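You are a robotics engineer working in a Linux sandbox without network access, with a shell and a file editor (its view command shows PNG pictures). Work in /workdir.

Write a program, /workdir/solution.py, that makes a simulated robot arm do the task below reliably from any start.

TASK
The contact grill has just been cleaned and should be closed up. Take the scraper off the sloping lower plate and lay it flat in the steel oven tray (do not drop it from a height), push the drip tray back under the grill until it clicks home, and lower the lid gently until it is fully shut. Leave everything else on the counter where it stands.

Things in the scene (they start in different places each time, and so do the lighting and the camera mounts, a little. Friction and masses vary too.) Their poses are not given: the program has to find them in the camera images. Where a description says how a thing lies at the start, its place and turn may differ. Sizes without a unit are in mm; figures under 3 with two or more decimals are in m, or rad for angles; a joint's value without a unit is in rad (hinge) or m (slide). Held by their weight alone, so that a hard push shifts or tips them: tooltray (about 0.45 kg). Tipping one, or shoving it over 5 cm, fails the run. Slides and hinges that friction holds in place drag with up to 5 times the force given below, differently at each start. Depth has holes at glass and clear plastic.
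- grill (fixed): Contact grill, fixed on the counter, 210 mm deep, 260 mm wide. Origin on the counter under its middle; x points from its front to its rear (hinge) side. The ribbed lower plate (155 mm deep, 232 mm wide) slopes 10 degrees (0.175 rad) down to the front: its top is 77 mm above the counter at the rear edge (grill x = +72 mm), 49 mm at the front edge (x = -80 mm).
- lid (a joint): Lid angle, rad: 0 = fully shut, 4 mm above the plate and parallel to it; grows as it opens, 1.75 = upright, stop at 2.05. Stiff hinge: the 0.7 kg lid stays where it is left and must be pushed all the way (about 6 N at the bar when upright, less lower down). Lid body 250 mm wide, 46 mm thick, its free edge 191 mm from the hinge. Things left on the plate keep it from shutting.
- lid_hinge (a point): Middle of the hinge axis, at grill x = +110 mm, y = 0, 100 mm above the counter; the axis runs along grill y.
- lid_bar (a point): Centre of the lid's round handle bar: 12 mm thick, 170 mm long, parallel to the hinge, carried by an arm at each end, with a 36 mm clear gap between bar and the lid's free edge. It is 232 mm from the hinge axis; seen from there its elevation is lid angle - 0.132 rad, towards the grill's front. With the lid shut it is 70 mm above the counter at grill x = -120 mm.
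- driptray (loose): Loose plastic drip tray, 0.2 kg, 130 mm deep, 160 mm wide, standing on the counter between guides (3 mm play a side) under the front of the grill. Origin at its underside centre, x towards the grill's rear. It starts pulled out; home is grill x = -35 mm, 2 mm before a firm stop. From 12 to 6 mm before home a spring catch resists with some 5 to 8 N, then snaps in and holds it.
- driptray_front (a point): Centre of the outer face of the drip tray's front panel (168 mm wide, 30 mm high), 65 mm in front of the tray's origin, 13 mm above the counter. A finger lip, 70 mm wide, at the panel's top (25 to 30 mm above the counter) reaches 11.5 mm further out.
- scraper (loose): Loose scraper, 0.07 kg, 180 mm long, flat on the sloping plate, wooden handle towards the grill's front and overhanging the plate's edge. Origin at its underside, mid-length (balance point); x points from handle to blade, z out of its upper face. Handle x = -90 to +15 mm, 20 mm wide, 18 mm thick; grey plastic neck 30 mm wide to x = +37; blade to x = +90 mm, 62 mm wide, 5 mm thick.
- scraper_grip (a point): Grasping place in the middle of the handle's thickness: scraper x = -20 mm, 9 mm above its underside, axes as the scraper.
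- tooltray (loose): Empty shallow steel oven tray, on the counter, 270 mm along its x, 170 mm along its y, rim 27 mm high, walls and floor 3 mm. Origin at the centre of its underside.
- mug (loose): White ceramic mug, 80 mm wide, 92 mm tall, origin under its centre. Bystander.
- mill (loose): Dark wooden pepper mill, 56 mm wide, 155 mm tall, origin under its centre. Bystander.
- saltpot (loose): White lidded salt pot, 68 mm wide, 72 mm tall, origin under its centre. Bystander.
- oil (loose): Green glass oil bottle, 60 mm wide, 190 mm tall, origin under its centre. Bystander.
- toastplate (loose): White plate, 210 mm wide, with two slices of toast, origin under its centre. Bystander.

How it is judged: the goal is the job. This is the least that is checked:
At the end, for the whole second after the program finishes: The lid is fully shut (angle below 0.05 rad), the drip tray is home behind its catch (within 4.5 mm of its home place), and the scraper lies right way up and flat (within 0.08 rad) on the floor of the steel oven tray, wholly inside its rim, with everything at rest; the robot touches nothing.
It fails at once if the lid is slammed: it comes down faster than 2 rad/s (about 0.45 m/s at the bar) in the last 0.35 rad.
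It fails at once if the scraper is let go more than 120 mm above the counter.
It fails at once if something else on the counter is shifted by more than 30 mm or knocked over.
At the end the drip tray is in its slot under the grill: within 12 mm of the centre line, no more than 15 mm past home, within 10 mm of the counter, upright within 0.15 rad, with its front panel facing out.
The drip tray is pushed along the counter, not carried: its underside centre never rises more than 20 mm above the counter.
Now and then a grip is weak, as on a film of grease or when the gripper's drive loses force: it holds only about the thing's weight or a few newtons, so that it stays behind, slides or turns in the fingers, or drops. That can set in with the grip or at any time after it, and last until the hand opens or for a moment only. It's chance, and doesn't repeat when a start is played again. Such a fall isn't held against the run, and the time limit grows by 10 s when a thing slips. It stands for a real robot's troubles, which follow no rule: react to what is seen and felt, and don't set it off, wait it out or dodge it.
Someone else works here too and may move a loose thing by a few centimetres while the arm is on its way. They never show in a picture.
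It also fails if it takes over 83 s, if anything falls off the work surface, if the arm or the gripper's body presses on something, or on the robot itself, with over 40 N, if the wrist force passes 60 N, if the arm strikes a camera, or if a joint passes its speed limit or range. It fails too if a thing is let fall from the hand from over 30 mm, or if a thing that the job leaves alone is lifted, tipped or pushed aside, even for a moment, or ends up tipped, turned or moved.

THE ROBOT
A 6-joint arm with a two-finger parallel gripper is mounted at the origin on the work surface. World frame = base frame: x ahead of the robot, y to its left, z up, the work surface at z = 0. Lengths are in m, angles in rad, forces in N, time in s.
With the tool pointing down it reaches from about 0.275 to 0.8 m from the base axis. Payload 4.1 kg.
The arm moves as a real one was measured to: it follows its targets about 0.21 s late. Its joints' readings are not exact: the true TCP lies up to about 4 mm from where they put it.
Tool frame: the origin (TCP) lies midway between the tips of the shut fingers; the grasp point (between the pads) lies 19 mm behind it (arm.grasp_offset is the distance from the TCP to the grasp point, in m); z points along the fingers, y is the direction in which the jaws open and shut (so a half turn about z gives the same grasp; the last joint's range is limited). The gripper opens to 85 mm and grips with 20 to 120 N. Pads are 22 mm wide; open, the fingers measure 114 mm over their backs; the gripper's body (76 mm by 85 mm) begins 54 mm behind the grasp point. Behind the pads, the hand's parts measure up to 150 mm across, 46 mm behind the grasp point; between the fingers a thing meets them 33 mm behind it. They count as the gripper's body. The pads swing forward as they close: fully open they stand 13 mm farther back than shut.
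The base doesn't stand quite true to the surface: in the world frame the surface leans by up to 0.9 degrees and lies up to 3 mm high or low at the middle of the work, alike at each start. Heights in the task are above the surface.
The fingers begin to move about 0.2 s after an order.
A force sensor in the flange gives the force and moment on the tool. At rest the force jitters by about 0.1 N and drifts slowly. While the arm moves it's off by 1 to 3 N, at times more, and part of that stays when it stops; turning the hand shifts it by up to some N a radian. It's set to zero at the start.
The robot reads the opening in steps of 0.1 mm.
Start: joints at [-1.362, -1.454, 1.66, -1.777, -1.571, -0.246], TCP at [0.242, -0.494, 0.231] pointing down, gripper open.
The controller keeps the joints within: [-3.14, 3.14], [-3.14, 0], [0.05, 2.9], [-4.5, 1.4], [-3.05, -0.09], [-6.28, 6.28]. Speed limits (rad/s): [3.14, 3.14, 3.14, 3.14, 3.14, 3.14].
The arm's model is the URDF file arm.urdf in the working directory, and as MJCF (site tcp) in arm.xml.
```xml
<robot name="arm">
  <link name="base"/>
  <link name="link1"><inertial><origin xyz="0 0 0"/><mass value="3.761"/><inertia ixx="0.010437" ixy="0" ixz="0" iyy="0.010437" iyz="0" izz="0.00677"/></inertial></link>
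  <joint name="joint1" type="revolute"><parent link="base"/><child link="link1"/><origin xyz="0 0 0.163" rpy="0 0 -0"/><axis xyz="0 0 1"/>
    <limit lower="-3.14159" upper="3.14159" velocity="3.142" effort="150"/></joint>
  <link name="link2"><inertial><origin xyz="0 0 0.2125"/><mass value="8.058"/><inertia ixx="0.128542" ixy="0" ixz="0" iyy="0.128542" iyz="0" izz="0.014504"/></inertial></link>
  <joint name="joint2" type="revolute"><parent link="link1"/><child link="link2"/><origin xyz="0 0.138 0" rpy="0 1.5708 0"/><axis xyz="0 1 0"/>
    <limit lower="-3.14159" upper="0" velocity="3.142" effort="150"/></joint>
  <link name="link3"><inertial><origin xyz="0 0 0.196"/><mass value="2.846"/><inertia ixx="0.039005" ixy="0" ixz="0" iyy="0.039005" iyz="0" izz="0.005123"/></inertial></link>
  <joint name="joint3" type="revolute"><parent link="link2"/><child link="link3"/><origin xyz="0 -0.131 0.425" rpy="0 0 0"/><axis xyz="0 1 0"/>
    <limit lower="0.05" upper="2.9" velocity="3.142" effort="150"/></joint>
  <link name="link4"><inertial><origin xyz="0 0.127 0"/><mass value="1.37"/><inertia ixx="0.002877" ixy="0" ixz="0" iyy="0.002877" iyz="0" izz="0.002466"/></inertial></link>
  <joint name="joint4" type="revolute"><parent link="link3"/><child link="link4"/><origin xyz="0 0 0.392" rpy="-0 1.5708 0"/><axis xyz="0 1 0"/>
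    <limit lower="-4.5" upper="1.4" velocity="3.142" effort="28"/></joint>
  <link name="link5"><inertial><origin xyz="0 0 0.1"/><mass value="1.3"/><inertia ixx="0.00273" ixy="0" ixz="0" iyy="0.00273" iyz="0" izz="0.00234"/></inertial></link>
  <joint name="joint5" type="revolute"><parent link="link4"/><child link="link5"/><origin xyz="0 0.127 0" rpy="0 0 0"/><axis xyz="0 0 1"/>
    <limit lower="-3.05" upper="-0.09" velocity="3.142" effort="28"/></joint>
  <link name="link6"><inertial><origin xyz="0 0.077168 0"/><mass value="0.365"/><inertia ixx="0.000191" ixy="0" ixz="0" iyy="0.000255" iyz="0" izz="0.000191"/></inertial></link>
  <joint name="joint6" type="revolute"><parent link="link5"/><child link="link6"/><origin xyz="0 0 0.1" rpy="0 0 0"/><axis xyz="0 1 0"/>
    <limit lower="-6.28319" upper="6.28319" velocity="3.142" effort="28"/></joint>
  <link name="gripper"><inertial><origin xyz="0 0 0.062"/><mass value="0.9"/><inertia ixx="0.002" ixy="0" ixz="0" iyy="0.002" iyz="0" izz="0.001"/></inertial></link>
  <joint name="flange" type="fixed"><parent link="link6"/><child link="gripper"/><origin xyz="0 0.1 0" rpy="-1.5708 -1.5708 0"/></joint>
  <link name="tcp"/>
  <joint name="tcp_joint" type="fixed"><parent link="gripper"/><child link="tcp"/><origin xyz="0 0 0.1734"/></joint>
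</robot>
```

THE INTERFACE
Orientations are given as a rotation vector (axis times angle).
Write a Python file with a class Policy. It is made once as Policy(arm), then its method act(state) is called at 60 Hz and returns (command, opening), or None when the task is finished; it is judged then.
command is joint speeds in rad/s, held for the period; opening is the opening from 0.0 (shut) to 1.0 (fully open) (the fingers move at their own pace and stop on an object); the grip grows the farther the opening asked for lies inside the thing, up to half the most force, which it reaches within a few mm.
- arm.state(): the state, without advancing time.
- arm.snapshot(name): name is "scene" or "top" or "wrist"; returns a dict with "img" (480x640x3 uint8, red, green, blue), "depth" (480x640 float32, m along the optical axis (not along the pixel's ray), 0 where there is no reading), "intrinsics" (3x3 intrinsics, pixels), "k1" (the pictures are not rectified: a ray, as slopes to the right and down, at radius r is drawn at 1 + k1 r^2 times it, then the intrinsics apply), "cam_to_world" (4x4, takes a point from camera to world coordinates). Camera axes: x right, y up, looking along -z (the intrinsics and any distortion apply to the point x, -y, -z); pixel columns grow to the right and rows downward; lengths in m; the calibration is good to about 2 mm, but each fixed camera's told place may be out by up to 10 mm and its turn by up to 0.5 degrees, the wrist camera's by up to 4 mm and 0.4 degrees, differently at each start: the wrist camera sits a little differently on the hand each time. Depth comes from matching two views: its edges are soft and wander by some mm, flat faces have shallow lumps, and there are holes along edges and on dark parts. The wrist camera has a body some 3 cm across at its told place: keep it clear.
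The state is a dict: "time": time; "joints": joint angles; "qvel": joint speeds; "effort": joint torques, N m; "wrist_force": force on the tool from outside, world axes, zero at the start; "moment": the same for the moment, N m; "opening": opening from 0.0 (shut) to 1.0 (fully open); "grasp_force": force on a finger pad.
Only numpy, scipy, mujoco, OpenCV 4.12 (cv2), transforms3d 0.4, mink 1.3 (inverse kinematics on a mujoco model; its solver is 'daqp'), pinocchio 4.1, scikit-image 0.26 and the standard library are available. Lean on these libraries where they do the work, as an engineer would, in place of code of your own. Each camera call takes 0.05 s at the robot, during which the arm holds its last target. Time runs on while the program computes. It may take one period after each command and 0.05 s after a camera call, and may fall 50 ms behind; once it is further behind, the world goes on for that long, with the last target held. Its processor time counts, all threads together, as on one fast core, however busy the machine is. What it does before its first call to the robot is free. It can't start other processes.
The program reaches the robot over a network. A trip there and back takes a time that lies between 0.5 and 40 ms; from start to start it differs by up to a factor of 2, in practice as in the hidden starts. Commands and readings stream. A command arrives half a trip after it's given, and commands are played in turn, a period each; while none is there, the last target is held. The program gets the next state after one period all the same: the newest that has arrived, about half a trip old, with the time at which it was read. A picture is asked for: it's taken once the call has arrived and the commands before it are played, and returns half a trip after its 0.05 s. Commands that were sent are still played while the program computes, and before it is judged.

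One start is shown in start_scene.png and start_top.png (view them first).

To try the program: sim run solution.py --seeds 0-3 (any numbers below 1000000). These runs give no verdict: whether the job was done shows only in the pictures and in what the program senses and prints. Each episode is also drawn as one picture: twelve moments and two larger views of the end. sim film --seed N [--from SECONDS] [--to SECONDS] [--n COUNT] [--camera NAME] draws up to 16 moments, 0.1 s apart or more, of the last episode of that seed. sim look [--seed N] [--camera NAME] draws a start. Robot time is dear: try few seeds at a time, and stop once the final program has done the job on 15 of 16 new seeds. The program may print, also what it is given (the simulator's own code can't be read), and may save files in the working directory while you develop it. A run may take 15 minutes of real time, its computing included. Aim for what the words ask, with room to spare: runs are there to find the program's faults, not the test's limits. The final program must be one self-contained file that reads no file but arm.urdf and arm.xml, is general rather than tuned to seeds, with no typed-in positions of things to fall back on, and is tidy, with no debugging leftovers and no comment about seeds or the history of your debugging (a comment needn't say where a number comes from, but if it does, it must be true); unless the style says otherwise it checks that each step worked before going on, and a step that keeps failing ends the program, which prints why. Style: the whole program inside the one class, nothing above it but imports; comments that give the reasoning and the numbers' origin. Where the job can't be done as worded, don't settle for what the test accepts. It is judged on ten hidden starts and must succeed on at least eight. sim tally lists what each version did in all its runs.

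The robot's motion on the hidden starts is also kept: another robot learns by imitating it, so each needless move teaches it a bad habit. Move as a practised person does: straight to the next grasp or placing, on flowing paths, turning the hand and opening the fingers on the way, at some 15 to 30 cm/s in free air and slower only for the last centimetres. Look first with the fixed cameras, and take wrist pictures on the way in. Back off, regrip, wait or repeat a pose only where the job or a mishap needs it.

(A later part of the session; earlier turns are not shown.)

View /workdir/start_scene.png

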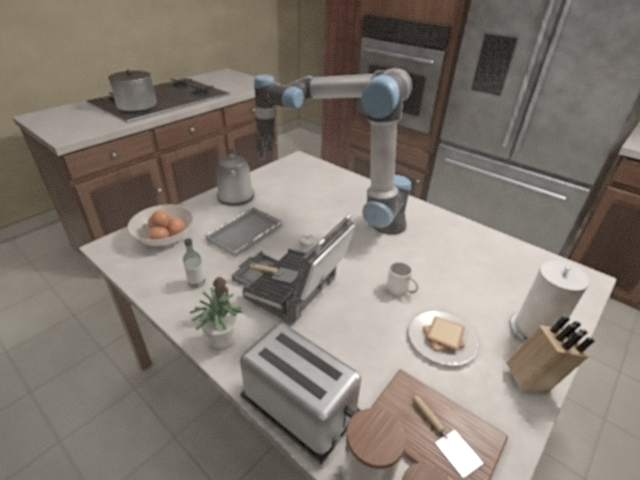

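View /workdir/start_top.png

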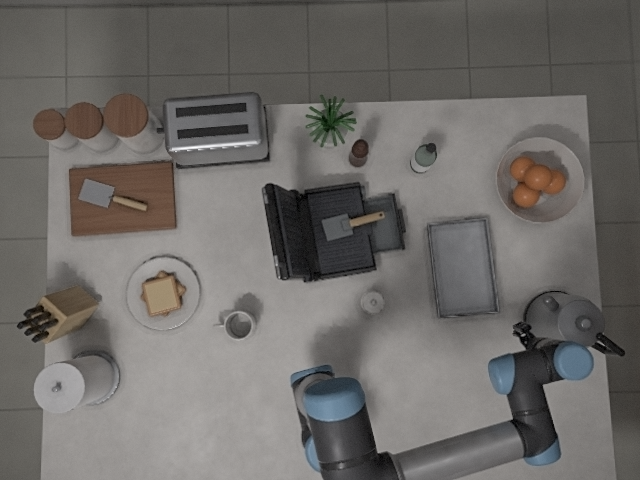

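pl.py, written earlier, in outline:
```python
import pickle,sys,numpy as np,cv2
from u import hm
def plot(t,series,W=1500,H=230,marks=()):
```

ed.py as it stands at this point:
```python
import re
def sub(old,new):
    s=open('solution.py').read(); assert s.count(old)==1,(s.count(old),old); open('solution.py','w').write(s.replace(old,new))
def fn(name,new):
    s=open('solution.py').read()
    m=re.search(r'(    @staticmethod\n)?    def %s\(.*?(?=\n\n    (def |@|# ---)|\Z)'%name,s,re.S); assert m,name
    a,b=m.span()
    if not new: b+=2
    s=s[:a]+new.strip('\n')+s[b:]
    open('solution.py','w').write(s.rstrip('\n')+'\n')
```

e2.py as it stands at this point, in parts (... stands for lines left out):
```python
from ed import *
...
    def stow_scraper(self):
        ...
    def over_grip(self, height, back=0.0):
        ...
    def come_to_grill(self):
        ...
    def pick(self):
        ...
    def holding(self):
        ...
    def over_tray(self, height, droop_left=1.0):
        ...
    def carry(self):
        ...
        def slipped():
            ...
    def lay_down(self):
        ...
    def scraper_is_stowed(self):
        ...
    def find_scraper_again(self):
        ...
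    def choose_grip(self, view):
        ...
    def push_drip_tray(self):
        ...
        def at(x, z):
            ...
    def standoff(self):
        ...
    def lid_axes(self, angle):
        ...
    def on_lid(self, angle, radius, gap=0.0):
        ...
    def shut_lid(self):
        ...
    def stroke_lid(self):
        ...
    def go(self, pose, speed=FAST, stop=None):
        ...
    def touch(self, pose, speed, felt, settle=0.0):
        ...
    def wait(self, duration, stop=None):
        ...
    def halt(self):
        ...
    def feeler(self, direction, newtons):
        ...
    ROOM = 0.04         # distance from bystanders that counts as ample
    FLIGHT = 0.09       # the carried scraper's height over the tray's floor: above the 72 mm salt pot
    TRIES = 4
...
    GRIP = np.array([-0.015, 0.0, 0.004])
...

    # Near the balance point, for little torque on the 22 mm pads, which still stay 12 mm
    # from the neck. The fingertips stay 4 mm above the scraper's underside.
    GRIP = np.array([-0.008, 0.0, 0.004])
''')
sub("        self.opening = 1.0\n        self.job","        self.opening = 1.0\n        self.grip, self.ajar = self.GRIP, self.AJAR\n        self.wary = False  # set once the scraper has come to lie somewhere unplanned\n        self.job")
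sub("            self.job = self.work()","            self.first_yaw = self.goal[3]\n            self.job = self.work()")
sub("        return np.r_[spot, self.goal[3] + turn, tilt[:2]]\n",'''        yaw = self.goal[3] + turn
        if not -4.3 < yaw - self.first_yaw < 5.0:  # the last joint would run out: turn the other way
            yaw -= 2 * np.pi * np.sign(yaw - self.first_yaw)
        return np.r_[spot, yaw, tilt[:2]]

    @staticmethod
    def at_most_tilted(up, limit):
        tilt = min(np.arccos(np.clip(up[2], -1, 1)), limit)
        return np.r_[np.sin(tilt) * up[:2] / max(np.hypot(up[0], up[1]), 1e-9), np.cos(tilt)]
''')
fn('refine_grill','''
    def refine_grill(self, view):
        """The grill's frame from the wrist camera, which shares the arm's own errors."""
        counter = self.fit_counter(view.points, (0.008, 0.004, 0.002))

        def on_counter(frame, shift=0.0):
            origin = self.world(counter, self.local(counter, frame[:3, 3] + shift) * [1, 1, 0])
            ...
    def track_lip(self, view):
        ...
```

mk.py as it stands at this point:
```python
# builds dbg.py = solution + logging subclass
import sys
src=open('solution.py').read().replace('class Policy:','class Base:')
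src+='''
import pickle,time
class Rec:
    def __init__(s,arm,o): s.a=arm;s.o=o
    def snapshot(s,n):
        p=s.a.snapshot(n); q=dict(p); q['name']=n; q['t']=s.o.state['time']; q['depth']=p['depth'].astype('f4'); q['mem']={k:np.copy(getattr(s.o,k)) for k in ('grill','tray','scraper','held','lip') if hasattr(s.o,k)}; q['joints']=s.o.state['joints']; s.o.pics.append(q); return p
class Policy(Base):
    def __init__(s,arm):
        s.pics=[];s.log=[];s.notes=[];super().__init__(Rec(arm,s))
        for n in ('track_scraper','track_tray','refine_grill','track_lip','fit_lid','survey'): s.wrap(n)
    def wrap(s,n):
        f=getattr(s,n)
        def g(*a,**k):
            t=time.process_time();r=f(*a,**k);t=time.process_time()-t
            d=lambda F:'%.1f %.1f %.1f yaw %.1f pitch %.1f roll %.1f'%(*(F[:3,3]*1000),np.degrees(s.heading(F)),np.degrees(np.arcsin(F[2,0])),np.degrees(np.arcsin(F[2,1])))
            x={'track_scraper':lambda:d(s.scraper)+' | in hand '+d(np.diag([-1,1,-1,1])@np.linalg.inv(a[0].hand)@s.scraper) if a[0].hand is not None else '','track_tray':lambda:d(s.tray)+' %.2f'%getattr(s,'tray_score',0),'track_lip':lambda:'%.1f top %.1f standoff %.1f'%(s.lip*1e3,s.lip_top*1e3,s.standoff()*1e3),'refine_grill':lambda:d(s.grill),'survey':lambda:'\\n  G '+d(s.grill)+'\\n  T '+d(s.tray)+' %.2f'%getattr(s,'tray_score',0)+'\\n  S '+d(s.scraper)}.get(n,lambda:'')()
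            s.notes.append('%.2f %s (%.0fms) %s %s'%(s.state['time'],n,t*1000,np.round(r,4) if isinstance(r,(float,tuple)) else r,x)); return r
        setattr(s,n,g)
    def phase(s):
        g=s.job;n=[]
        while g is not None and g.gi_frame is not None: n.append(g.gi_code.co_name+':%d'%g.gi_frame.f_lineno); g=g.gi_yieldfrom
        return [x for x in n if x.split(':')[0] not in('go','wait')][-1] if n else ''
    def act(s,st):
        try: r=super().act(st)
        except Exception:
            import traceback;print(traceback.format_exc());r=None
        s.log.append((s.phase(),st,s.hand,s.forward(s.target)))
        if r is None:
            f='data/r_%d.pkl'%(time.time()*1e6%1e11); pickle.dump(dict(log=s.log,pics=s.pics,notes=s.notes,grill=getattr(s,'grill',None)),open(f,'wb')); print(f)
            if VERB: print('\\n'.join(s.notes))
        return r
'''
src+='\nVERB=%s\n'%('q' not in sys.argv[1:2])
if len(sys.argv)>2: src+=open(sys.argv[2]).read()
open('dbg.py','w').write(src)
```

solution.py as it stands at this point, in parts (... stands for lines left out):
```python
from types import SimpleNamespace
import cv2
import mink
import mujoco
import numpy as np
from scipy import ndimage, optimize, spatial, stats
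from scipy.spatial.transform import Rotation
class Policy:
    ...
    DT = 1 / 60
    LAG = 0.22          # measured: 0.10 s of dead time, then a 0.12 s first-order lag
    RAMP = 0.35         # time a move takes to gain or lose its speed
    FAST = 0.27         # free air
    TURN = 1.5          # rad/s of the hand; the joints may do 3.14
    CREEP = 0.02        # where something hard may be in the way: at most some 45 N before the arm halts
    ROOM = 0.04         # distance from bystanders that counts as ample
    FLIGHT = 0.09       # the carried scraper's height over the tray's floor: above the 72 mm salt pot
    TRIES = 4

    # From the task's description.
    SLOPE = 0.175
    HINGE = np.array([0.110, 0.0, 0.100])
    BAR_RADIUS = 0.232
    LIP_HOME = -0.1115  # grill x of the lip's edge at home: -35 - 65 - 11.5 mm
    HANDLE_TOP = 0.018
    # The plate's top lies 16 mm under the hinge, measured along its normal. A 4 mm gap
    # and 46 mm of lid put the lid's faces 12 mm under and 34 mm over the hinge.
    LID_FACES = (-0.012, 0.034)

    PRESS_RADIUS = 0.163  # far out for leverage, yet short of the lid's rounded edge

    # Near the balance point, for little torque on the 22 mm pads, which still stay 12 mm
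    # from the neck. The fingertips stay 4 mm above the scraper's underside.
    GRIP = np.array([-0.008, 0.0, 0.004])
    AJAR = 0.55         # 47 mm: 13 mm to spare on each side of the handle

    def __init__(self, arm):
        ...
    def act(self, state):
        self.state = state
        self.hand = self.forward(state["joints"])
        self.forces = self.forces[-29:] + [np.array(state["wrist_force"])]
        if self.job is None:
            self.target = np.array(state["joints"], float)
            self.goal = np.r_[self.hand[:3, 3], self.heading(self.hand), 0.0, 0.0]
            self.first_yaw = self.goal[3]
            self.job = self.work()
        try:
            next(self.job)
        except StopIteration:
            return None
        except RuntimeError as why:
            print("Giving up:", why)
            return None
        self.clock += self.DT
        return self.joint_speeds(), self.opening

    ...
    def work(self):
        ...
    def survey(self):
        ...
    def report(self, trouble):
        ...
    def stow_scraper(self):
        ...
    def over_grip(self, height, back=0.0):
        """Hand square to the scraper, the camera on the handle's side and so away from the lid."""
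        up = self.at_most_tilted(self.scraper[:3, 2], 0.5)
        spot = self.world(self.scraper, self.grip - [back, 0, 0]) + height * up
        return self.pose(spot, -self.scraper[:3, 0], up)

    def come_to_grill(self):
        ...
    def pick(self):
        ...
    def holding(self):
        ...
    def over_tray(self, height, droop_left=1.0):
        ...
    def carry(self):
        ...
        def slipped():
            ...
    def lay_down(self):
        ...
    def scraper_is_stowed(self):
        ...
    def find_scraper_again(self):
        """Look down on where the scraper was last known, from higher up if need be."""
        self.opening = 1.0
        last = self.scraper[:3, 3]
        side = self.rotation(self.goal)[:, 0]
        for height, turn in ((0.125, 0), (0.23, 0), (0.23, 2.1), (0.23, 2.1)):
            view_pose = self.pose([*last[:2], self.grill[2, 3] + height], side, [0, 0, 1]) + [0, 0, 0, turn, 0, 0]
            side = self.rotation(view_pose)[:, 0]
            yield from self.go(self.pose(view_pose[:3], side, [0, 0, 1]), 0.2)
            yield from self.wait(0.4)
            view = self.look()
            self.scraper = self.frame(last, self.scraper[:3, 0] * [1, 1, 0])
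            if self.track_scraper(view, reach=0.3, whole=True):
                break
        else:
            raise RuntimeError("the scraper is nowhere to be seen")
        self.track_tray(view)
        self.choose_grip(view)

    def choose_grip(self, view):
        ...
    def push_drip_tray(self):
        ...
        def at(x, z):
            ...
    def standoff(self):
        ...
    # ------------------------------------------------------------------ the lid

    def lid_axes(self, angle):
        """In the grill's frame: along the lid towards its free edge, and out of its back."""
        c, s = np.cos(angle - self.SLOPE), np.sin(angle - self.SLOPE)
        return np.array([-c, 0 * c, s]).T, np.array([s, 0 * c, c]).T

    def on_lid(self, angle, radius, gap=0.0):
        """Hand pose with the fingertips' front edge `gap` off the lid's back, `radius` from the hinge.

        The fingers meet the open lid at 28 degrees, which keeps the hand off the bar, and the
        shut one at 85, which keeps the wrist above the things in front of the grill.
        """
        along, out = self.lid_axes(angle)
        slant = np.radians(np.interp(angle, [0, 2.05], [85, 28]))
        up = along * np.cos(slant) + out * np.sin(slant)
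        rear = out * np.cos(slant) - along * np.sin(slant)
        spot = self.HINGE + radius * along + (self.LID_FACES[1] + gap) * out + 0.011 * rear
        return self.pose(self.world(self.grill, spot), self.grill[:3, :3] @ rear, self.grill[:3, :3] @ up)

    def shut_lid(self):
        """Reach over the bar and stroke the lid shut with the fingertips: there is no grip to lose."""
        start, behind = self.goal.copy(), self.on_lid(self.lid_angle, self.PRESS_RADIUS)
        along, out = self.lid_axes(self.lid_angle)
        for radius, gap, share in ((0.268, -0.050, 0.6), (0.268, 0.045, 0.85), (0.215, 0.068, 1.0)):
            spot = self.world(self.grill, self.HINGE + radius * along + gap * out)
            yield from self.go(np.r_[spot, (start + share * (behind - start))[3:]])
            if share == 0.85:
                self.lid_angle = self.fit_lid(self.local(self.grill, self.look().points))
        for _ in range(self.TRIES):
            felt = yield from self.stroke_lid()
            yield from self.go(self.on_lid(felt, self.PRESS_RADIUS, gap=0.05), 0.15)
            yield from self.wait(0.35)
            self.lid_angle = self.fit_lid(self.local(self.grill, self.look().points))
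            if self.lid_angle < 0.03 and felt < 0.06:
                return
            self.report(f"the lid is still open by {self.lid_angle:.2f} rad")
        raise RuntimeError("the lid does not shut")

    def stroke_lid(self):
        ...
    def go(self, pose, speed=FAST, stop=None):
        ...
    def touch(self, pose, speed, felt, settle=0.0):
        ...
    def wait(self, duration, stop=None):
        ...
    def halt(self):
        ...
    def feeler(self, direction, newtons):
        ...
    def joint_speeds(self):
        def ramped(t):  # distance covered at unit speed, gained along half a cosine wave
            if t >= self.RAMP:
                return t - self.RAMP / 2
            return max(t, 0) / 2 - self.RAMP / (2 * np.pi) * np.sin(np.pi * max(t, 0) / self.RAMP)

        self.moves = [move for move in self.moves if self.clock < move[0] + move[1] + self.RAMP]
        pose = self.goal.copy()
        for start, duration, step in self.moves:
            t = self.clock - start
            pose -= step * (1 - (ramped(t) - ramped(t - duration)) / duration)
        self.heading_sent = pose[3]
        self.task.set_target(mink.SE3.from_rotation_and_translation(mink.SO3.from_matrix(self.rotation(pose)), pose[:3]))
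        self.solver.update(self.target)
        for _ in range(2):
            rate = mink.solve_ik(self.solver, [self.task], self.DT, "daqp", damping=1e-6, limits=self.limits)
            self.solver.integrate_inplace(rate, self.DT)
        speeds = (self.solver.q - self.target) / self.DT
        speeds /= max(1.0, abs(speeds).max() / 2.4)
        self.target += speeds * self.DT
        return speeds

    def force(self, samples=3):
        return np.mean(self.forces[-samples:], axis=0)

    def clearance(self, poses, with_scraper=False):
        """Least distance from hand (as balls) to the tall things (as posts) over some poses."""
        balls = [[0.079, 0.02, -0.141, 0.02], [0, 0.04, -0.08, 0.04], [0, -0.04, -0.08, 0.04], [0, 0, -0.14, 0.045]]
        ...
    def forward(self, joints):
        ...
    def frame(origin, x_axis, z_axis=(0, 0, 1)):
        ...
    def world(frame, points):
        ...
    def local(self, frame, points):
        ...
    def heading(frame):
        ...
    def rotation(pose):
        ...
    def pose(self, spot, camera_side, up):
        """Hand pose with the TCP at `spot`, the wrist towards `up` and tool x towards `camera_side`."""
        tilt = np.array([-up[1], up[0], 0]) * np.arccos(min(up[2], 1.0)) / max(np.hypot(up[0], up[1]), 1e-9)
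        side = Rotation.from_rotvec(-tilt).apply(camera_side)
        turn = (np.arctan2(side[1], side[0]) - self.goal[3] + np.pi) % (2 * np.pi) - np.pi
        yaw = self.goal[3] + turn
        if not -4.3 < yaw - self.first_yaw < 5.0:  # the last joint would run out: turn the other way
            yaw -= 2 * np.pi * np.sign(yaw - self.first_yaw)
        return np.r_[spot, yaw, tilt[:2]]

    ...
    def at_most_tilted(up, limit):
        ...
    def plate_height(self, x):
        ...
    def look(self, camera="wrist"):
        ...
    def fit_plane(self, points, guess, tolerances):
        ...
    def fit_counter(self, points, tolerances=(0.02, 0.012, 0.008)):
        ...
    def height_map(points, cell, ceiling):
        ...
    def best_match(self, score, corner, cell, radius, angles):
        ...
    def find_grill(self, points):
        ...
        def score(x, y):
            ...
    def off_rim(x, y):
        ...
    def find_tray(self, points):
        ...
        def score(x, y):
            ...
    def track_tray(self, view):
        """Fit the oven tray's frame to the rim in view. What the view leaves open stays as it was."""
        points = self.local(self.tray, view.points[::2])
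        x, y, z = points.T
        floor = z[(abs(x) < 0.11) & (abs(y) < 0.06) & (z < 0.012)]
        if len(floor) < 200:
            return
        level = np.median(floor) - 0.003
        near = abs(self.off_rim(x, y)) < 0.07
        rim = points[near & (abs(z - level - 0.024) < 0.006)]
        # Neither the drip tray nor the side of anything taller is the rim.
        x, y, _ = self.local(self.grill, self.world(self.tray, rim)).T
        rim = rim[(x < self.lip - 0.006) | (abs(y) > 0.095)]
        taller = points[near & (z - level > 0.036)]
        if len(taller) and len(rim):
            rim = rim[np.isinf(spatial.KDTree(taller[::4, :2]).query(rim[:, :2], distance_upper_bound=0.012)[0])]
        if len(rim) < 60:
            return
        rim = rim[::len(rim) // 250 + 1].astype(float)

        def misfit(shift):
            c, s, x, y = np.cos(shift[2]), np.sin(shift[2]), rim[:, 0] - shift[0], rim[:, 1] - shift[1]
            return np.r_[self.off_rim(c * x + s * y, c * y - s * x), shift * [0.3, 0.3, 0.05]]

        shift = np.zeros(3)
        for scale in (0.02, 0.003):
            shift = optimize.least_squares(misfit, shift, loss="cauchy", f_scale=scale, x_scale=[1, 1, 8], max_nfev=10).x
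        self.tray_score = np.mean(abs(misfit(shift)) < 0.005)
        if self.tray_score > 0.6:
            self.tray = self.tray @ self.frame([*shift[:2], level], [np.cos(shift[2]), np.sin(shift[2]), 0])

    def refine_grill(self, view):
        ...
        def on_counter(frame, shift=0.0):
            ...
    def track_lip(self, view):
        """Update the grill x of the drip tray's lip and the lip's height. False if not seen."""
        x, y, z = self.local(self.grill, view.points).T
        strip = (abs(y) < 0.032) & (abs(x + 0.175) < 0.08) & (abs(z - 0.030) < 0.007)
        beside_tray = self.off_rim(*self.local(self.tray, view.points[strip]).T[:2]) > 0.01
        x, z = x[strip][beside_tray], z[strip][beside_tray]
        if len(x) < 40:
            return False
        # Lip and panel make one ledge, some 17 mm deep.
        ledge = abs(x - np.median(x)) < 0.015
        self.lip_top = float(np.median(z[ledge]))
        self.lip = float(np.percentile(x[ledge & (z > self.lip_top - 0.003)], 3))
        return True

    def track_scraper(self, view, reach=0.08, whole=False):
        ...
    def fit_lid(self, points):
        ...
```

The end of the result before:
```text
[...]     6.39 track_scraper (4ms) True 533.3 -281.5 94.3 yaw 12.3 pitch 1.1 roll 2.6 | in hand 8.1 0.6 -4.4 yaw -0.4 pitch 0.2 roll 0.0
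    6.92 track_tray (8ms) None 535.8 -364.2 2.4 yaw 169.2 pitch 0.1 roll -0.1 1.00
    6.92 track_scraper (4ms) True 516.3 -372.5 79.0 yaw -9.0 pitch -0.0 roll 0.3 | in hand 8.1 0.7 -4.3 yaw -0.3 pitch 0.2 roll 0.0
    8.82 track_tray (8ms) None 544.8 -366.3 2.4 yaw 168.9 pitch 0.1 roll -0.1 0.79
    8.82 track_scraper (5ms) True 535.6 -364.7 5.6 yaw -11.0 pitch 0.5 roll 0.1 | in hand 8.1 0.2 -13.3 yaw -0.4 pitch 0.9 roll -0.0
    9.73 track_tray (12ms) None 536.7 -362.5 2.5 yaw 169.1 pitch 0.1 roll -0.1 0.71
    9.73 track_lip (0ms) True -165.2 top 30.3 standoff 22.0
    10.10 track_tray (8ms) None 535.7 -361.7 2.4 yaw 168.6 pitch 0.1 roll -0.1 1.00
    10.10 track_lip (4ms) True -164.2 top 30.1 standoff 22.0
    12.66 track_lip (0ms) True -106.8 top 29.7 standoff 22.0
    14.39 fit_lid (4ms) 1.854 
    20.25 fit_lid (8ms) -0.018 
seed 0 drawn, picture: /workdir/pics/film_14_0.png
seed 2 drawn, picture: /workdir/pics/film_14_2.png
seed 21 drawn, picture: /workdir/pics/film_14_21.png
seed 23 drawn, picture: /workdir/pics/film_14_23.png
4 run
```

```bash
cd /workdir; python pl.py data/r_17725247943.pkl; sim film --seed 0 --from 11.5 --to 19 --n 16 --camera scene; cat > st.py <<'E'
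from pl import *
import glob,solution
np.set_printoptions(precision=1,suppress=True,linewidth=200)
# hand surface samples (tool frame)
H=[[x,y,z] for z,w,dp in ((0,.007,.011),(-.01,.015,.011),(-.025,.015,.011),(-.04,.018,.014),(-.052,.03,.02),(-.065,.045,.02),(-.073,.06,.038),(-.09,.065,.038),(-.13,.043,.038),(-.17,.043,.043)) for x in (-dp,dp) for y in (-w,0,w)]
H=np.array(H+[[.0786+a,.0195,-.141+b] for a in (-.018,.018) for b in (-.018,.018)])
for f in sys.argv[1:] or sorted(glob.glob('data/r_*.pkl')):
    d,L,t,F,P,C=load(f);G=d['grill'];ph=np.array([l[0].split(':')[0] for l in L])
    k=np.flatnonzero(ph=='stroke_lid')
    if not len(k): print(f,'no lid');continue
    a0=float([n for n in d['notes'] if 'fit_lid' in n][1].split()[-1])
    def uw(p,a):
        r=(p-G[:3,3])@G[:3,:3]-[.11,0,.1];c,s=np.cos(a-.175),np.sin(a-.175);return -c*r[...,0]+s*r[...,2],s*r[...,0]+c*r[...,2]
    j=np.flatnonzero((ph=='shut_lid')&(np.arange(len(L))<k[0]));j=np.r_[j,k[:20]]
    u,w=uw(np.array([H@L[i][2][:3,:3].T+L[i][2][:3,3] for i in j]),a0)
    cl=min(np.hypot((u-.191).clip(0),(abs(w-.011)-.023).clip(0)).min(),(np.hypot(u-.232,w-.01)-.006).min())
    E_=np.array([L[i][2][:3,3]-.011*L[i][2][:3,0] for i in k]);r=(E_-G[:3,3])@G[:3,:3]-[.11,0,.1];R=np.hypot(r[:,0],r[:,2]);ang=np.arctan2(r[:,2],-r[:,0])-np.arcsin(.034/R)+.175
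    gf=np.array([L[i][1]['grasp_force'] for i in k]);i0=np.argmax(gf>.5)
    Fk=F[k]-F[k[i0-12:i0-2]].mean(0);n=np.linalg.norm(Fk,axis=1)
    q=np.array([l[1]['joints'] for l in L])
    print(f[7:-4],'clear %.0f'%(cl*1e3),'lid %.3f touch %.3f stop %.3f'%(a0,ang[i0],ang[-1]),'F0 %.1f'%n[i0+5:i0+35].mean(),'gf %.1f/%.1f'%(gf[i0+5:i0+35].mean(),gf[-30]),'u %.0f'%(np.sqrt(R[-1]**2-.034**2)*1e3),'T %.1f creep %.1f'%(t[k[-1]]-t[k[0]],t[k[-1]]-t[k[np.argmax(ang<.03)]]),'q5',q[:,4].min().round(2),q[:,4].max().round(2),'q6',q[:,5].min().round(2),q[:,5].max().round(2),'q3',q[:,2].min().round(2))
E
python st.py
```

View /workdir/m.png

```text
picture: /workdir/pics/part_0_0.png
17724717602 clear 18 lid 1.742 touch 1.716 stop -0.010 F0 9.8 gf 3.6/1.0 u 170 T 4.4 creep 0.8 q5 -2.13 -1.31 q6 -0.25 5.34 q3 1.1
17725247943 clear 24 lid 1.854 touch 1.833 stop -0.029 F0 9.9 gf 3.9/0.9 u 171 T 4.9 creep 1.1 q5 -2.16 -1.28 q6 -0.25 5.39 q3 0.49
17727435279 clear 23 lid 1.950 touch 1.929 stop -0.009 F0 12.8 gf 4.6/0.8 u 171 T 4.6 creep 0.7 q5 -2.2 -1.3 q6 -0.25 5.41 q3 0.29
17735259114 clear 24 lid 1.966 touch 1.950 stop 0.004 F0 15.1 gf 4.8/0.8 u 172 T 4.4 creep 0.5 q5 -2.2 -1.32 q6 -0.25 5.44 q3 0.99
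```

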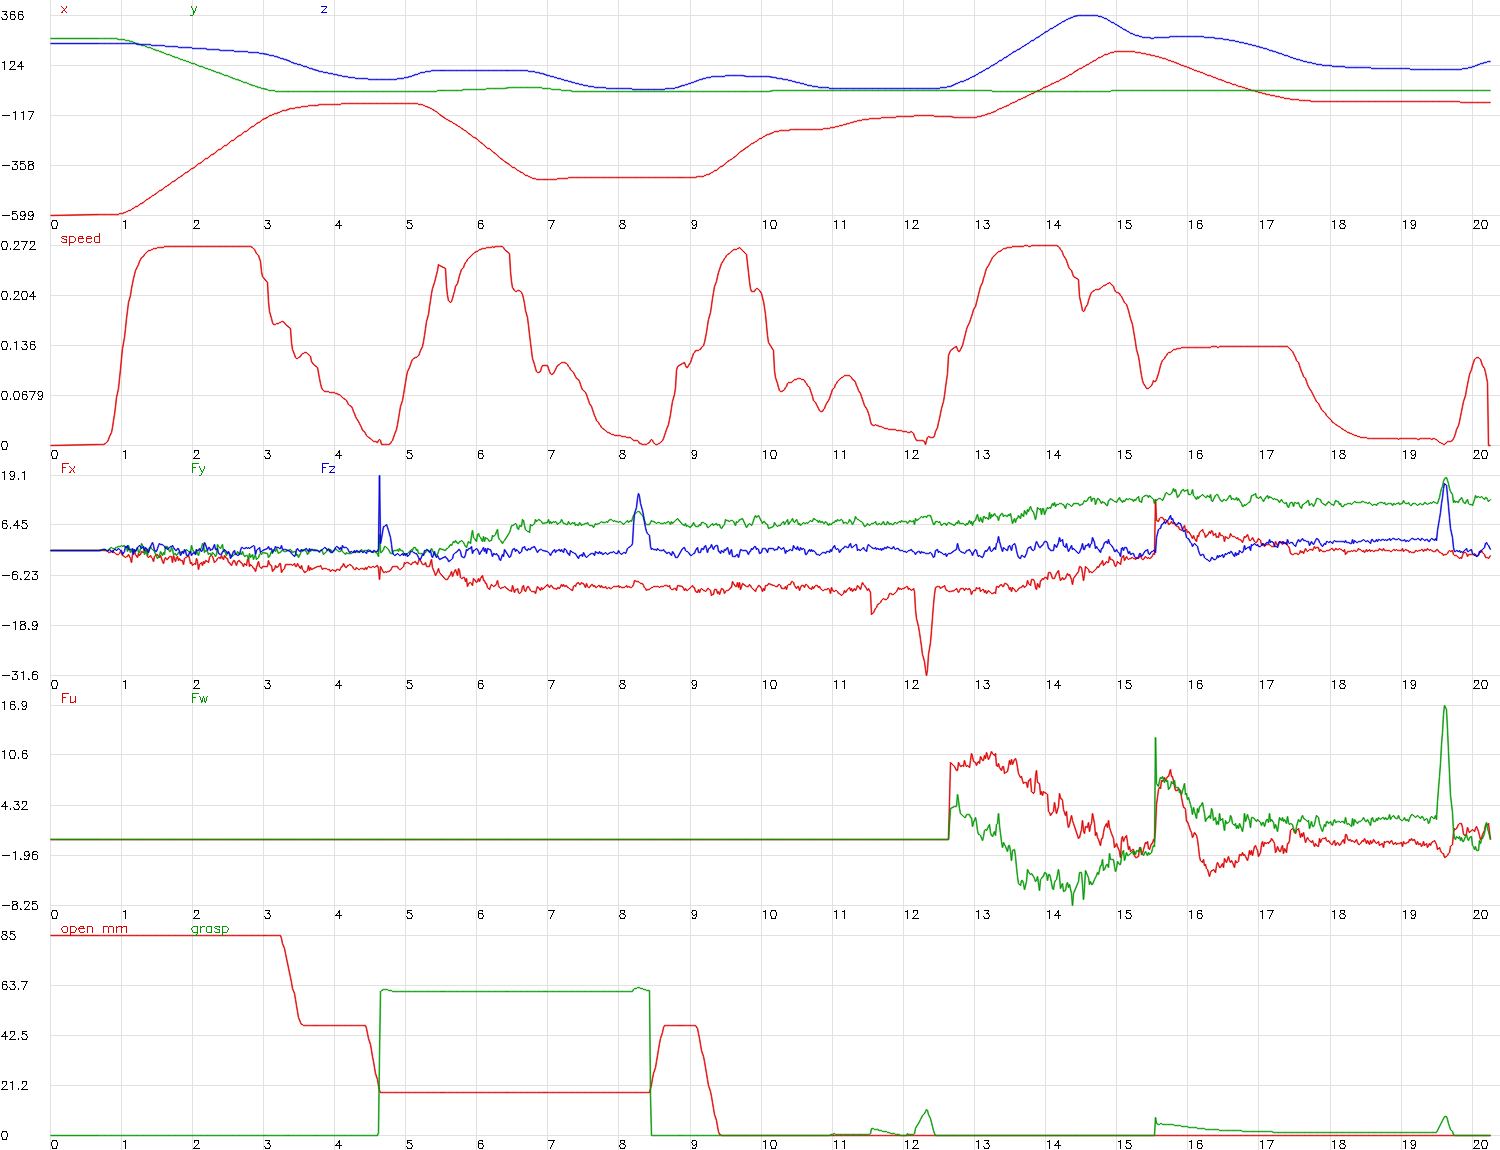

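View /workdir/pics/part_0_0.png

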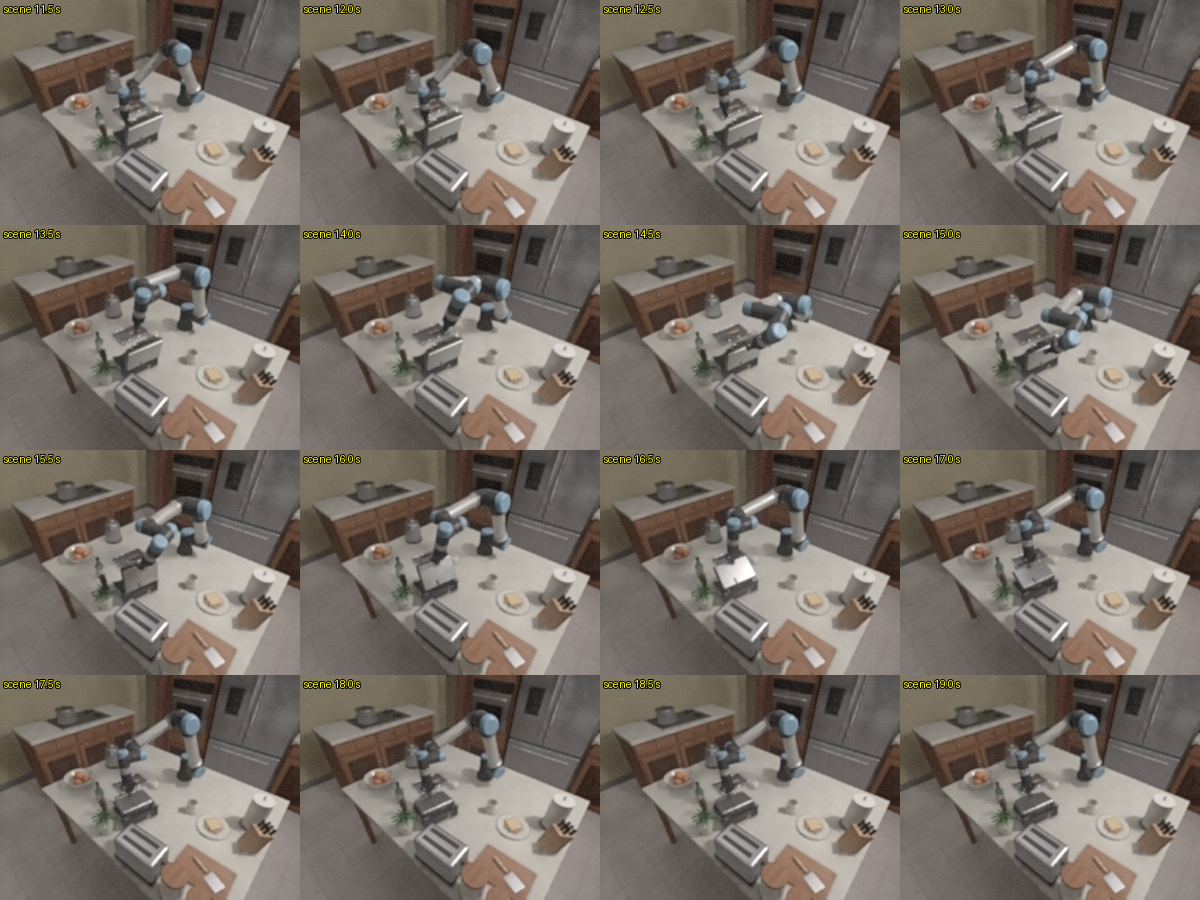

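```bash
cd /workdir; cat > e3.py <<'E'
from ed import *
fn('on_lid','''
    def on_lid(self, angle, radius, gap=0.0):
        """Hand pose with the fingertips' front edge `gap` off the lid's back, `radius` from the hinge.

        The fingers meet the open lid at 28 degrees, which keeps the hand off the bar, and the
        shut one at 85, which keeps the wrist above the things in front of the grill. To spare
        reach, `self.swing` turns the hand about the lid's normal and moves it along the lid.
        """
        along, out = self.lid_axes(angle)
        slant = np.radians(np.interp(angle, [0, 2.05], [85, 28]))
        swing = self.swing * np.interp(angle, [0.3, 1.9], [0, 1])
        wristwards = along * np.cos(swing) + [0, np.sin(swing), 0]
        up = wristwards * np.cos(slant) + out * np.sin(slant)
        rear = out * np.cos(slant) - wristwards * np.sin(slant)
        spot = self.HINGE + [0, 0.08 * self.swing, 0] + radius * along + (self.LID_FACES[1] + gap) * out + 0.011 * rear
        return self.pose(self.world(self.grill, spot), self.grill[:3, :3] @ rear, self.grill[:3, :3] @ up)
''')
sub('''        start, behind = self.goal.copy(), self.on_lid(self.lid_angle, self.PRESS_RADIUS)
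''','''        # Behind the lid of a far grill the arm would be straight, its forearm just over the bar.
        towards_base = np.sign(self.local(self.grill, np.zeros(3))[1])
        for self.swing in towards_base * np.arange(0, 0.81, 0.2):
            if self.elbow_bend(self.on_lid(self.lid_angle, 0.215, gap=0.034)) > 0.9:
                break
        start, behind = self.goal.copy(), self.unwound(self.on_lid(self.lid_angle, self.PRESS_RADIUS))
''')
sub("self.HINGE + radius * along + gap * out)","self.HINGE + [0, 0.08 * self.swing, 0] + radius * along + gap * out)")
sub('''        yaw = self.goal[3] + turn
        if not -4.3 < yaw - self.first_yaw < 5.0:  # the last joint would run out: turn the other way
            yaw -= 2 * np.pi * np.sign(yaw - self.first_yaw)
        return np.r_[spot, yaw, tilt[:2]]
''','''        return np.r_[spot, self.goal[3] + turn, tilt[:2]]

    def unwound(self, pose):
        """The same pose, reached by turning the other way if the last joint (+-6.28) would run out."""
        last_joint = self.target[5] - (pose[3] - self.heading_sent) + self.bearing(pose) - self.bearing(self.hand[:3, 3])
        return pose + [0, 0, 0, 2 * np.pi * np.sign(last_joint) * (abs(last_joint) > 6.0), 0, 0]

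    @staticmethod
    def bearing(spot):
        return np.arctan2(spot[1], spot[0])
''')
sub("            self.first_yaw = self.goal[3]\n","            self.heading_sent = self.goal[3]\n")
sub('''        self.task.set_target(mink.SE3.from_rotation_and_translation(mink.SO3.from_matrix(self.rotation(pose)), pose[:3]))
        self.solver.update(self.target)
        for _ in range(2):
            rate = mink.solve_ik(self.solver, [self.task], self.DT, "daqp", damping=1e-6, limits=self.limits)
            self.solver.integrate_inplace(rate, self.DT)
        speeds = (self.solver.q - self.target) / self.DT
''','''        speeds = (self.inverse(pose, rounds=2, damping=1e-6) - self.target) / self.DT
''')
sub('''    def force(self, samples''','''    def inverse(self, pose, rounds, damping):
        """Joint angles for a hand pose, found from the present target on."""
        self.task.set_target(mink.SE3.from_rotation_and_translation(mink.SO3.from_matrix(self.rotation(pose)), pose[:3]))
        self.solver.update(self.target)
        for _ in range(rounds):
            rate = mink.solve_ik(self.solver, [self.task], self.DT, "daqp", damping=damping, limits=self.limits)
            self.solver.integrate_inplace(rate, self.DT)
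        return self.solver.q

    def elbow_bend(self, pose):
        return self.inverse(pose, rounds=15, damping=0.01)[2]

    def force(self, samples''')
sub("return self.pose(spot, -self.scraper[:3, 0], up)","return self.unwound(self.pose(spot, -self.scraper[:3, 0], up))")
sub('''        side = self.rotation(self.goal)[:, 0]
        for height, turn in ((0.125, 0), (0.23, 0), (0.23, 2.1), (0.23, 2.1)):
            view_pose = self.pose([*last[:2], self.grill[2, 3] + height], side, [0, 0, 1]) + [0, 0, 0, turn, 0, 0]
            side = self.rotation(view_pose)[:, 0]
            yield from self.go(self.pose(view_pose[:3], side, [0, 0, 1]), 0.2)
''','''        for height, turn in ((0.125, 0), (0.23, 0), (0.23, 1.5), (0.23, -3.0)):  # the hand hides one side
            above = np.r_[last[:2], self.grill[2, 3] + height, self.goal[3] + turn, self.goal[4:]]
            yield from self.go(self.unwound(above), 0.2)
''')
sub('''    # The plate's top lies 16 mm under the hinge, measured along its normal. A 4 mm gap
    # and 46 mm of lid put the lid's faces 12 mm under and 34 mm over the hinge.
    LID_FACES = (-0.012, 0.034)

''','''
    # The 46 mm lid's two faces, from the hinge along the lid's normal. The stated sizes put
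    # its back at 34 mm; the wrist camera and the fingertips both find it 2 mm lower.
    LID_FACES = (-0.014, 0.032)
''')
# tray: the handle is no rim
sub('''        rim = points[near & (abs(z - level - 0.024) < 0.006)]
        # Neither the drip tray nor the side of anything taller is the rim.
''','''        rim = points[near & (abs(z - level - 0.026) < 0.005)]
        # Neither the drip tray, the scraper's handle nor the side of anything taller is the rim.
''')
sub('''        taller = points[near & (z - level > 0.036)]
        if len(taller) and len(rim):
            rim = rim[np.isinf(spatial.KDTree(taller[::4, :2])''','''        others = points[near & ((z - level > 0.036) | view.wood[::2])]
        if len(others) and len(rim):
            rim = rim[np.isinf(spatial.KDTree(others[::4, :2])''')
sub("        self.tray_score = np.mean(abs(misfit(shift)) < 0.005)\n        if self.tray_score > 0.6:","        self.tray_score = np.mean(abs(misfit(shift)) < 0.005)\n        if self.tray_score > 0.75:")
sub("        x, z = x[strip][beside_tray], z[strip][beside_tray]\n","        self.edge = np.percentile(x[(abs(abs(y) - 0.07) < 0.035) & (abs(z - 0.0505) < 0.0055) & (abs(x + 0.075) < 0.025)].tolist() or [0], 1)\n        x, z = x[strip][beside_tray], z[strip][beside_tray]\n")
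sub("            yield from self.wait(0.35)\n","            yield from self.wait(0.55)\n")
E
python e3.py; sed -i "s/'%.1f top %.1f standoff %.1f'%(s.lip\*1e3/'edge %.1f lip %.1f top %.1f standoff %.1f'%(getattr(s,'edge',0)*1e3,s.lip*1e3/" mk.py
cat > sweep.py <<'E'
import numpy as np,solution,mujoco,itertools,time
from types import SimpleNamespace as N
np.set_printoptions(precision=2,suppress=True,linewidth=200)
caps={'link2':[((0,0,0),(0,0,.425),.06)],'link3':[((0,0,0),(0,0,.392),.045),((0,-.06,.392),(0,.06,.392),.045)],'link4':[((0,0,0),(0,.127,0),.045),((0,.127,-.06),(0,.127,.06),.045)],'link5':[((0,-.06,.1),(0,.06,.1),.045)],'link6':[((0,0,0),(0,.1,0),.042)]}
H=np.array([[x,y,z] for z,w,dp in ((-.025,.015,.011),(-.04,.018,.014),(-.052,.03,.02),(-.065,.045,.02),(-.073,.043,.038),(-.078,.06,.014),(-.09,.065,.02),(-.13,.043,.038),(-.17,.043,.043)) for x in (-dp,dp) for y in (-w,0,w)]+[[.0786+a,.0195,-.141+b] for a in (-.018,.018) for b in (-.018,.018)])
TIP=np.array([[x,y,0] for x in (-.011,.011) for y in (-.007,.007)])
for gx,gy,a,l,side in itertools.product((.43,.68),(-.03,.15),(62,118),(1.6,2.05),(1,-1)):
    P=solution.Policy(None);a_=np.radians(a);P.grill=P.frame([gx,gy,0],[np.cos(a_),np.sin(a_),0]);P.lid_angle=l
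    P.look=lambda:N(points=np.zeros((2,3)));r=[l,0.];P.fit_lid=lambda p:r.pop(0)
    def work():
        p=P.pose(P.world(P.grill,[-.135,0,.087]),-P.grill[:3,0],[0,0,1]);p[3]-=side*np.pi/2
        yield from P.go(p);yield from P.wait(1);P.on=True
        yield from P.shut_lid()
    P.work=work;P.on=False;q=np.array([-1.362,-1.454,1.66,-1.777,-1.571,-.246]);hist=[q]*6;Q=[];V=[];m=P.model;D=mujoco.MjData(m);cl=[9,9,9];ang=l
    while True:
        o=P.act(dict(joints=q,wrist_force=np.zeros(3),time=P.clock))
        if o is None:break
        hist.append(P.target.copy());q=q+(hist[-6]-q)*.125
        if not P.on: continue
        Q.append(q);V.append(o[0])
        if len(Q)%3: continue
        D.qpos[:]=q;mujoco.mj_kinematics(m,D);S=[]
        for n,cs in caps.items():
            b=D.body(n)
            for p0,p1,rr in cs: S+=[np.r_[b.xpos+b.xmat.reshape(3,3)@p,rr,int(n[-1])] for p in np.linspace(p0,p1,12)]
        S=np.array(S);T=P.forward(q)
        t=P.local(P.grill,P.world(T,[-.011,0,0]))-P.HINGE;R=np.hypot(t[0],t[2]);st=P.job.gi_yieldfrom.gi_yieldfrom
        if st is not None and st.gi_code.co_name=='stroke_lid' and R<.185: ang=max(0,min(ang,np.arctan2(t[2],-t[0])-np.arcsin(.032/R)+.175))
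        def dist(W):
            p=P.local(P.grill,W)-P.HINGE;al,ou=P.lid_axes(ang);u,w,y=p@al,p@ou,abs(p[:,1])
            return np.minimum(np.linalg.norm([(abs(u-.095)-.096).clip(0),(abs(w-.009)-.023).clip(0),(y-.125).clip(0)],axis=0),np.linalg.norm([u-.232,w-.01,(y-.095).clip(0)],axis=0)-.006)
        cam=P.world(T,[.0786,.0195,-.141]);k=S[:,4]<5
        c=[(dist(S[:,:3])-S[:,3]).min(),dist(P.world(T,np.vstack([H,TIP]) if st is not None and st.gi_code.co_name=='go' and ang==l else H)).min(),(np.linalg.norm(S[k,:3]-cam,axis=1)-S[k,3]-.018).min()];cl=np.minimum(cl,c)
    Q=np.array(Q);print(gx,gy,a,l,side,'swing %.1f'%P.swing,'arm/hand/cam',(cl*1000).round(),'q3 %.2f q5 %.2f..%.2f q6 %.2f..%.2f v %.2f T %.1f'%(Q[:,2].min(),Q[:,4].min(),Q[:,4].max(),Q[:,5].min(),Q[:,5].max(),np.abs(V).max(),len(Q)/60))
E
python sweep.py | grep -v Done
```

```text
0.43 -0.03 62 1.6 1 swing 0.0 arm/hand/cam [80. 14. 69.] q3 1.28 q5 -2.03..-1.26 q6 2.90..5.44 v 1.86 T 7.8
0.43 -0.03 62 1.6 -1 swing 0.0 arm/hand/cam [80. 14. 97.] q3 1.28 q5 -2.03..-1.26 q6 -1.85..-0.24 v 0.85 T 7.8
0.43 -0.03 62 2.05 1 swing 0.0 arm/hand/cam [92. 12. 69.] q3 0.92 q5 -2.12..-1.26 q6 2.90..5.69 v 1.77 T 8.6
0.43 -0.03 62 2.05 -1 swing 0.0 arm/hand/cam [92. 12. 97.] q3 0.92 q5 -2.12..-1.26 q6 -1.85..-0.21 v 1.10 T 8.6
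0.43 -0.03 118 1.6 1 swing 0.0 arm/hand/cam [28. 14. 69.] q3 1.84 q5 -2.14..-1.41 q6 2.10..4.46 v 2.04 T 7.8
0.43 -0.03 118 1.6 -1 swing 0.0 arm/hand/cam [28. 14. 80.] q3 1.84 q5 -2.14..-1.41 q6 -2.65..-1.05 v 0.95 T 7.8
0.43 -0.03 118 2.05 1 swing 0.0 arm/hand/cam [72. 12. 68.] q3 1.86 q5 -2.40..-1.41 q6 2.10..4.93 v 2.38 T 8.6
0.43 -0.03 118 2.05 -1 swing 0.0 arm/hand/cam [72. 12. 80.] q3 1.86 q5 -2.40..-1.41 q6 -2.65..-1.05 v 1.09 T 8.6
0.43 0.15 62 1.6 1 swing 0.2 arm/hand/cam [79. 14. 74.] q3 1.05 q5 -2.00..-1.25 q6 3.34..5.85 v 1.73 T 7.8
0.43 0.15 62 1.6 -1 swing 0.2 arm/hand/cam [ 79.  14. 106.] q3 1.05 q5 -2.00..-1.25 q6 -1.38..0.20 v 1.11 T 7.8
0.43 0.15 62 2.05 1 swing 0.8 arm/hand/cam [73. 10. 74.] q3 0.93 q5 -2.48..-1.25 q6 3.34..6.28 v 1.99 T 8.6
0.43 0.15 62 2.05 -1 swing 0.8 arm/hand/cam [ 79.  12. 106.] q3 0.92 q5 -2.48..-1.25 q6 -1.34..0.35 v 1.10 T 8.6
0.43 0.15 118 1.6 1 swing 0.0 arm/hand/cam [64. 14. 69.] q3 1.60 q5 -2.14..-1.32 q6 2.44..4.92 v 2.01 T 7.8
0.43 0.15 118 1.6 -1 swing 0.0 arm/hand/cam [64. 14. 87.] q3 1.60 q5 -2.14..-1.32 q6 -2.31..-0.70 v 0.83 T 7.8
0.43 0.15 118 2.05 1 swing 0.0 arm/hand/cam [92. 12. 69.] q3 1.48 q5 -2.32..-1.33 q6 2.44..5.29 v 2.08 T 8.6
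0.43 0.15 118 2.05 -1 swing 0.0 arm/hand/cam [92. 12. 87.] q3 1.48 q5 -2.32..-1.33 q6 -2.31..-0.70 v 0.75 T 8.6
0.68 -0.03 62 1.6 1 swing 0.8 arm/hand/cam [74. 14. 71.] q3 1.04 q5 -2.41..-1.24 q6 3.18..5.77 v 1.93 T 7.8
0.68 -0.03 62 1.6 -1 swing 0.8 arm/hand/cam [ 74.  14. 103.] q3 1.04 q5 -2.41..-1.24 q6 -1.54..0.04 v 0.73 T 7.8
0.68 -0.03 62 2.05 1 swing 0.8 arm/hand/cam [34. 12. 71.] q3 0.82 q5 -2.69..-1.24 q6 3.18..5.82 v 1.86 T 8.6
0.68 -0.03 62 2.05 -1 swing 0.8 arm/hand/cam [ 34.  12. 103.] q3 0.82 q5 -2.69..-1.24 q6 -1.54..0.04 v 0.84 T 8.6
0.68 -0.03 118 1.6 1 swing 0.0 arm/hand/cam [42. 14. 69.] q3 1.05 q5 -2.12..-1.36 q6 2.28..4.32 v 1.61 T 7.8
0.68 -0.03 118 1.6 -1 swing 0.0 arm/hand/cam [42. 14. 84.] q3 1.05 q5 -2.12..-1.36 q6 -2.47..-0.86 v 0.71 T 7.8
0.68 -0.03 118 2.05 1 swing 0.0 arm/hand/cam [57. 12. 68.] q3 1.05 q5 -2.40..-1.36 q6 2.28..4.55 v 1.79 T 8.6
0.68 -0.03 118 2.05 -1 swing 0.0 arm/hand/cam [57. 12. 84.] q3 1.05 q5 -2.40..-1.36 q6 -2.47..-0.86 v 0.75 T 8.6
0.68 0.15 62 1.6 1 swing 0.8 arm/hand/cam [74. 14. 76.] q3 0.38 q5 -2.37..-1.26 q6 3.46..6.09 v 1.89 T 7.8
0.68 0.15 62 1.6 -1 swing 0.8 arm/hand/cam [ 74.  14. 108.] q3 0.38 q5 -2.37..-1.26 q6 -1.21..0.32 v 1.75 T 7.8
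0.68 0.15 62 2.05 1 swing 0.8 arm/hand/cam [45. 12. 76.] q3 0.05 q5 -2.63..-1.26 q6 3.46..6.17 v 2.40 T 8.6
0.68 0.15 62 2.05 -1 swing 0.8 arm/hand/cam [ 45.  12. 108.] q3 0.05 q5 -2.63..-1.26 q6 -1.21..0.32 v 2.40 T 8.6
0.68 0.15 118 1.6 1 swing 0.0 arm/hand/cam [70. 14. 69.] q3 1.03 q5 -2.15..-1.31 q6 2.51..4.65 v 1.67 T 7.8
0.68 0.15 118 1.6 -1 swing 0.0 arm/hand/cam [70. 14. 89.] q3 1.03 q5 -2.15..-1.31 q6 -2.23..-0.63 v 0.67 T 7.8
0.68 0.15 118 2.05 1 swing 0.0 arm/hand/cam [73. 12. 69.] q3 1.02 q5 -2.40..-1.31 q6 2.51..4.92 v 1.82 T 8.6
0.68 0.15 118 2.05 -1 swing 0.0 arm/hand/cam [73. 12. 89.] q3 1.02 q5 -2.40..-1.31 q6 -2.23..-0.63 v 0.65 T 8.6
```

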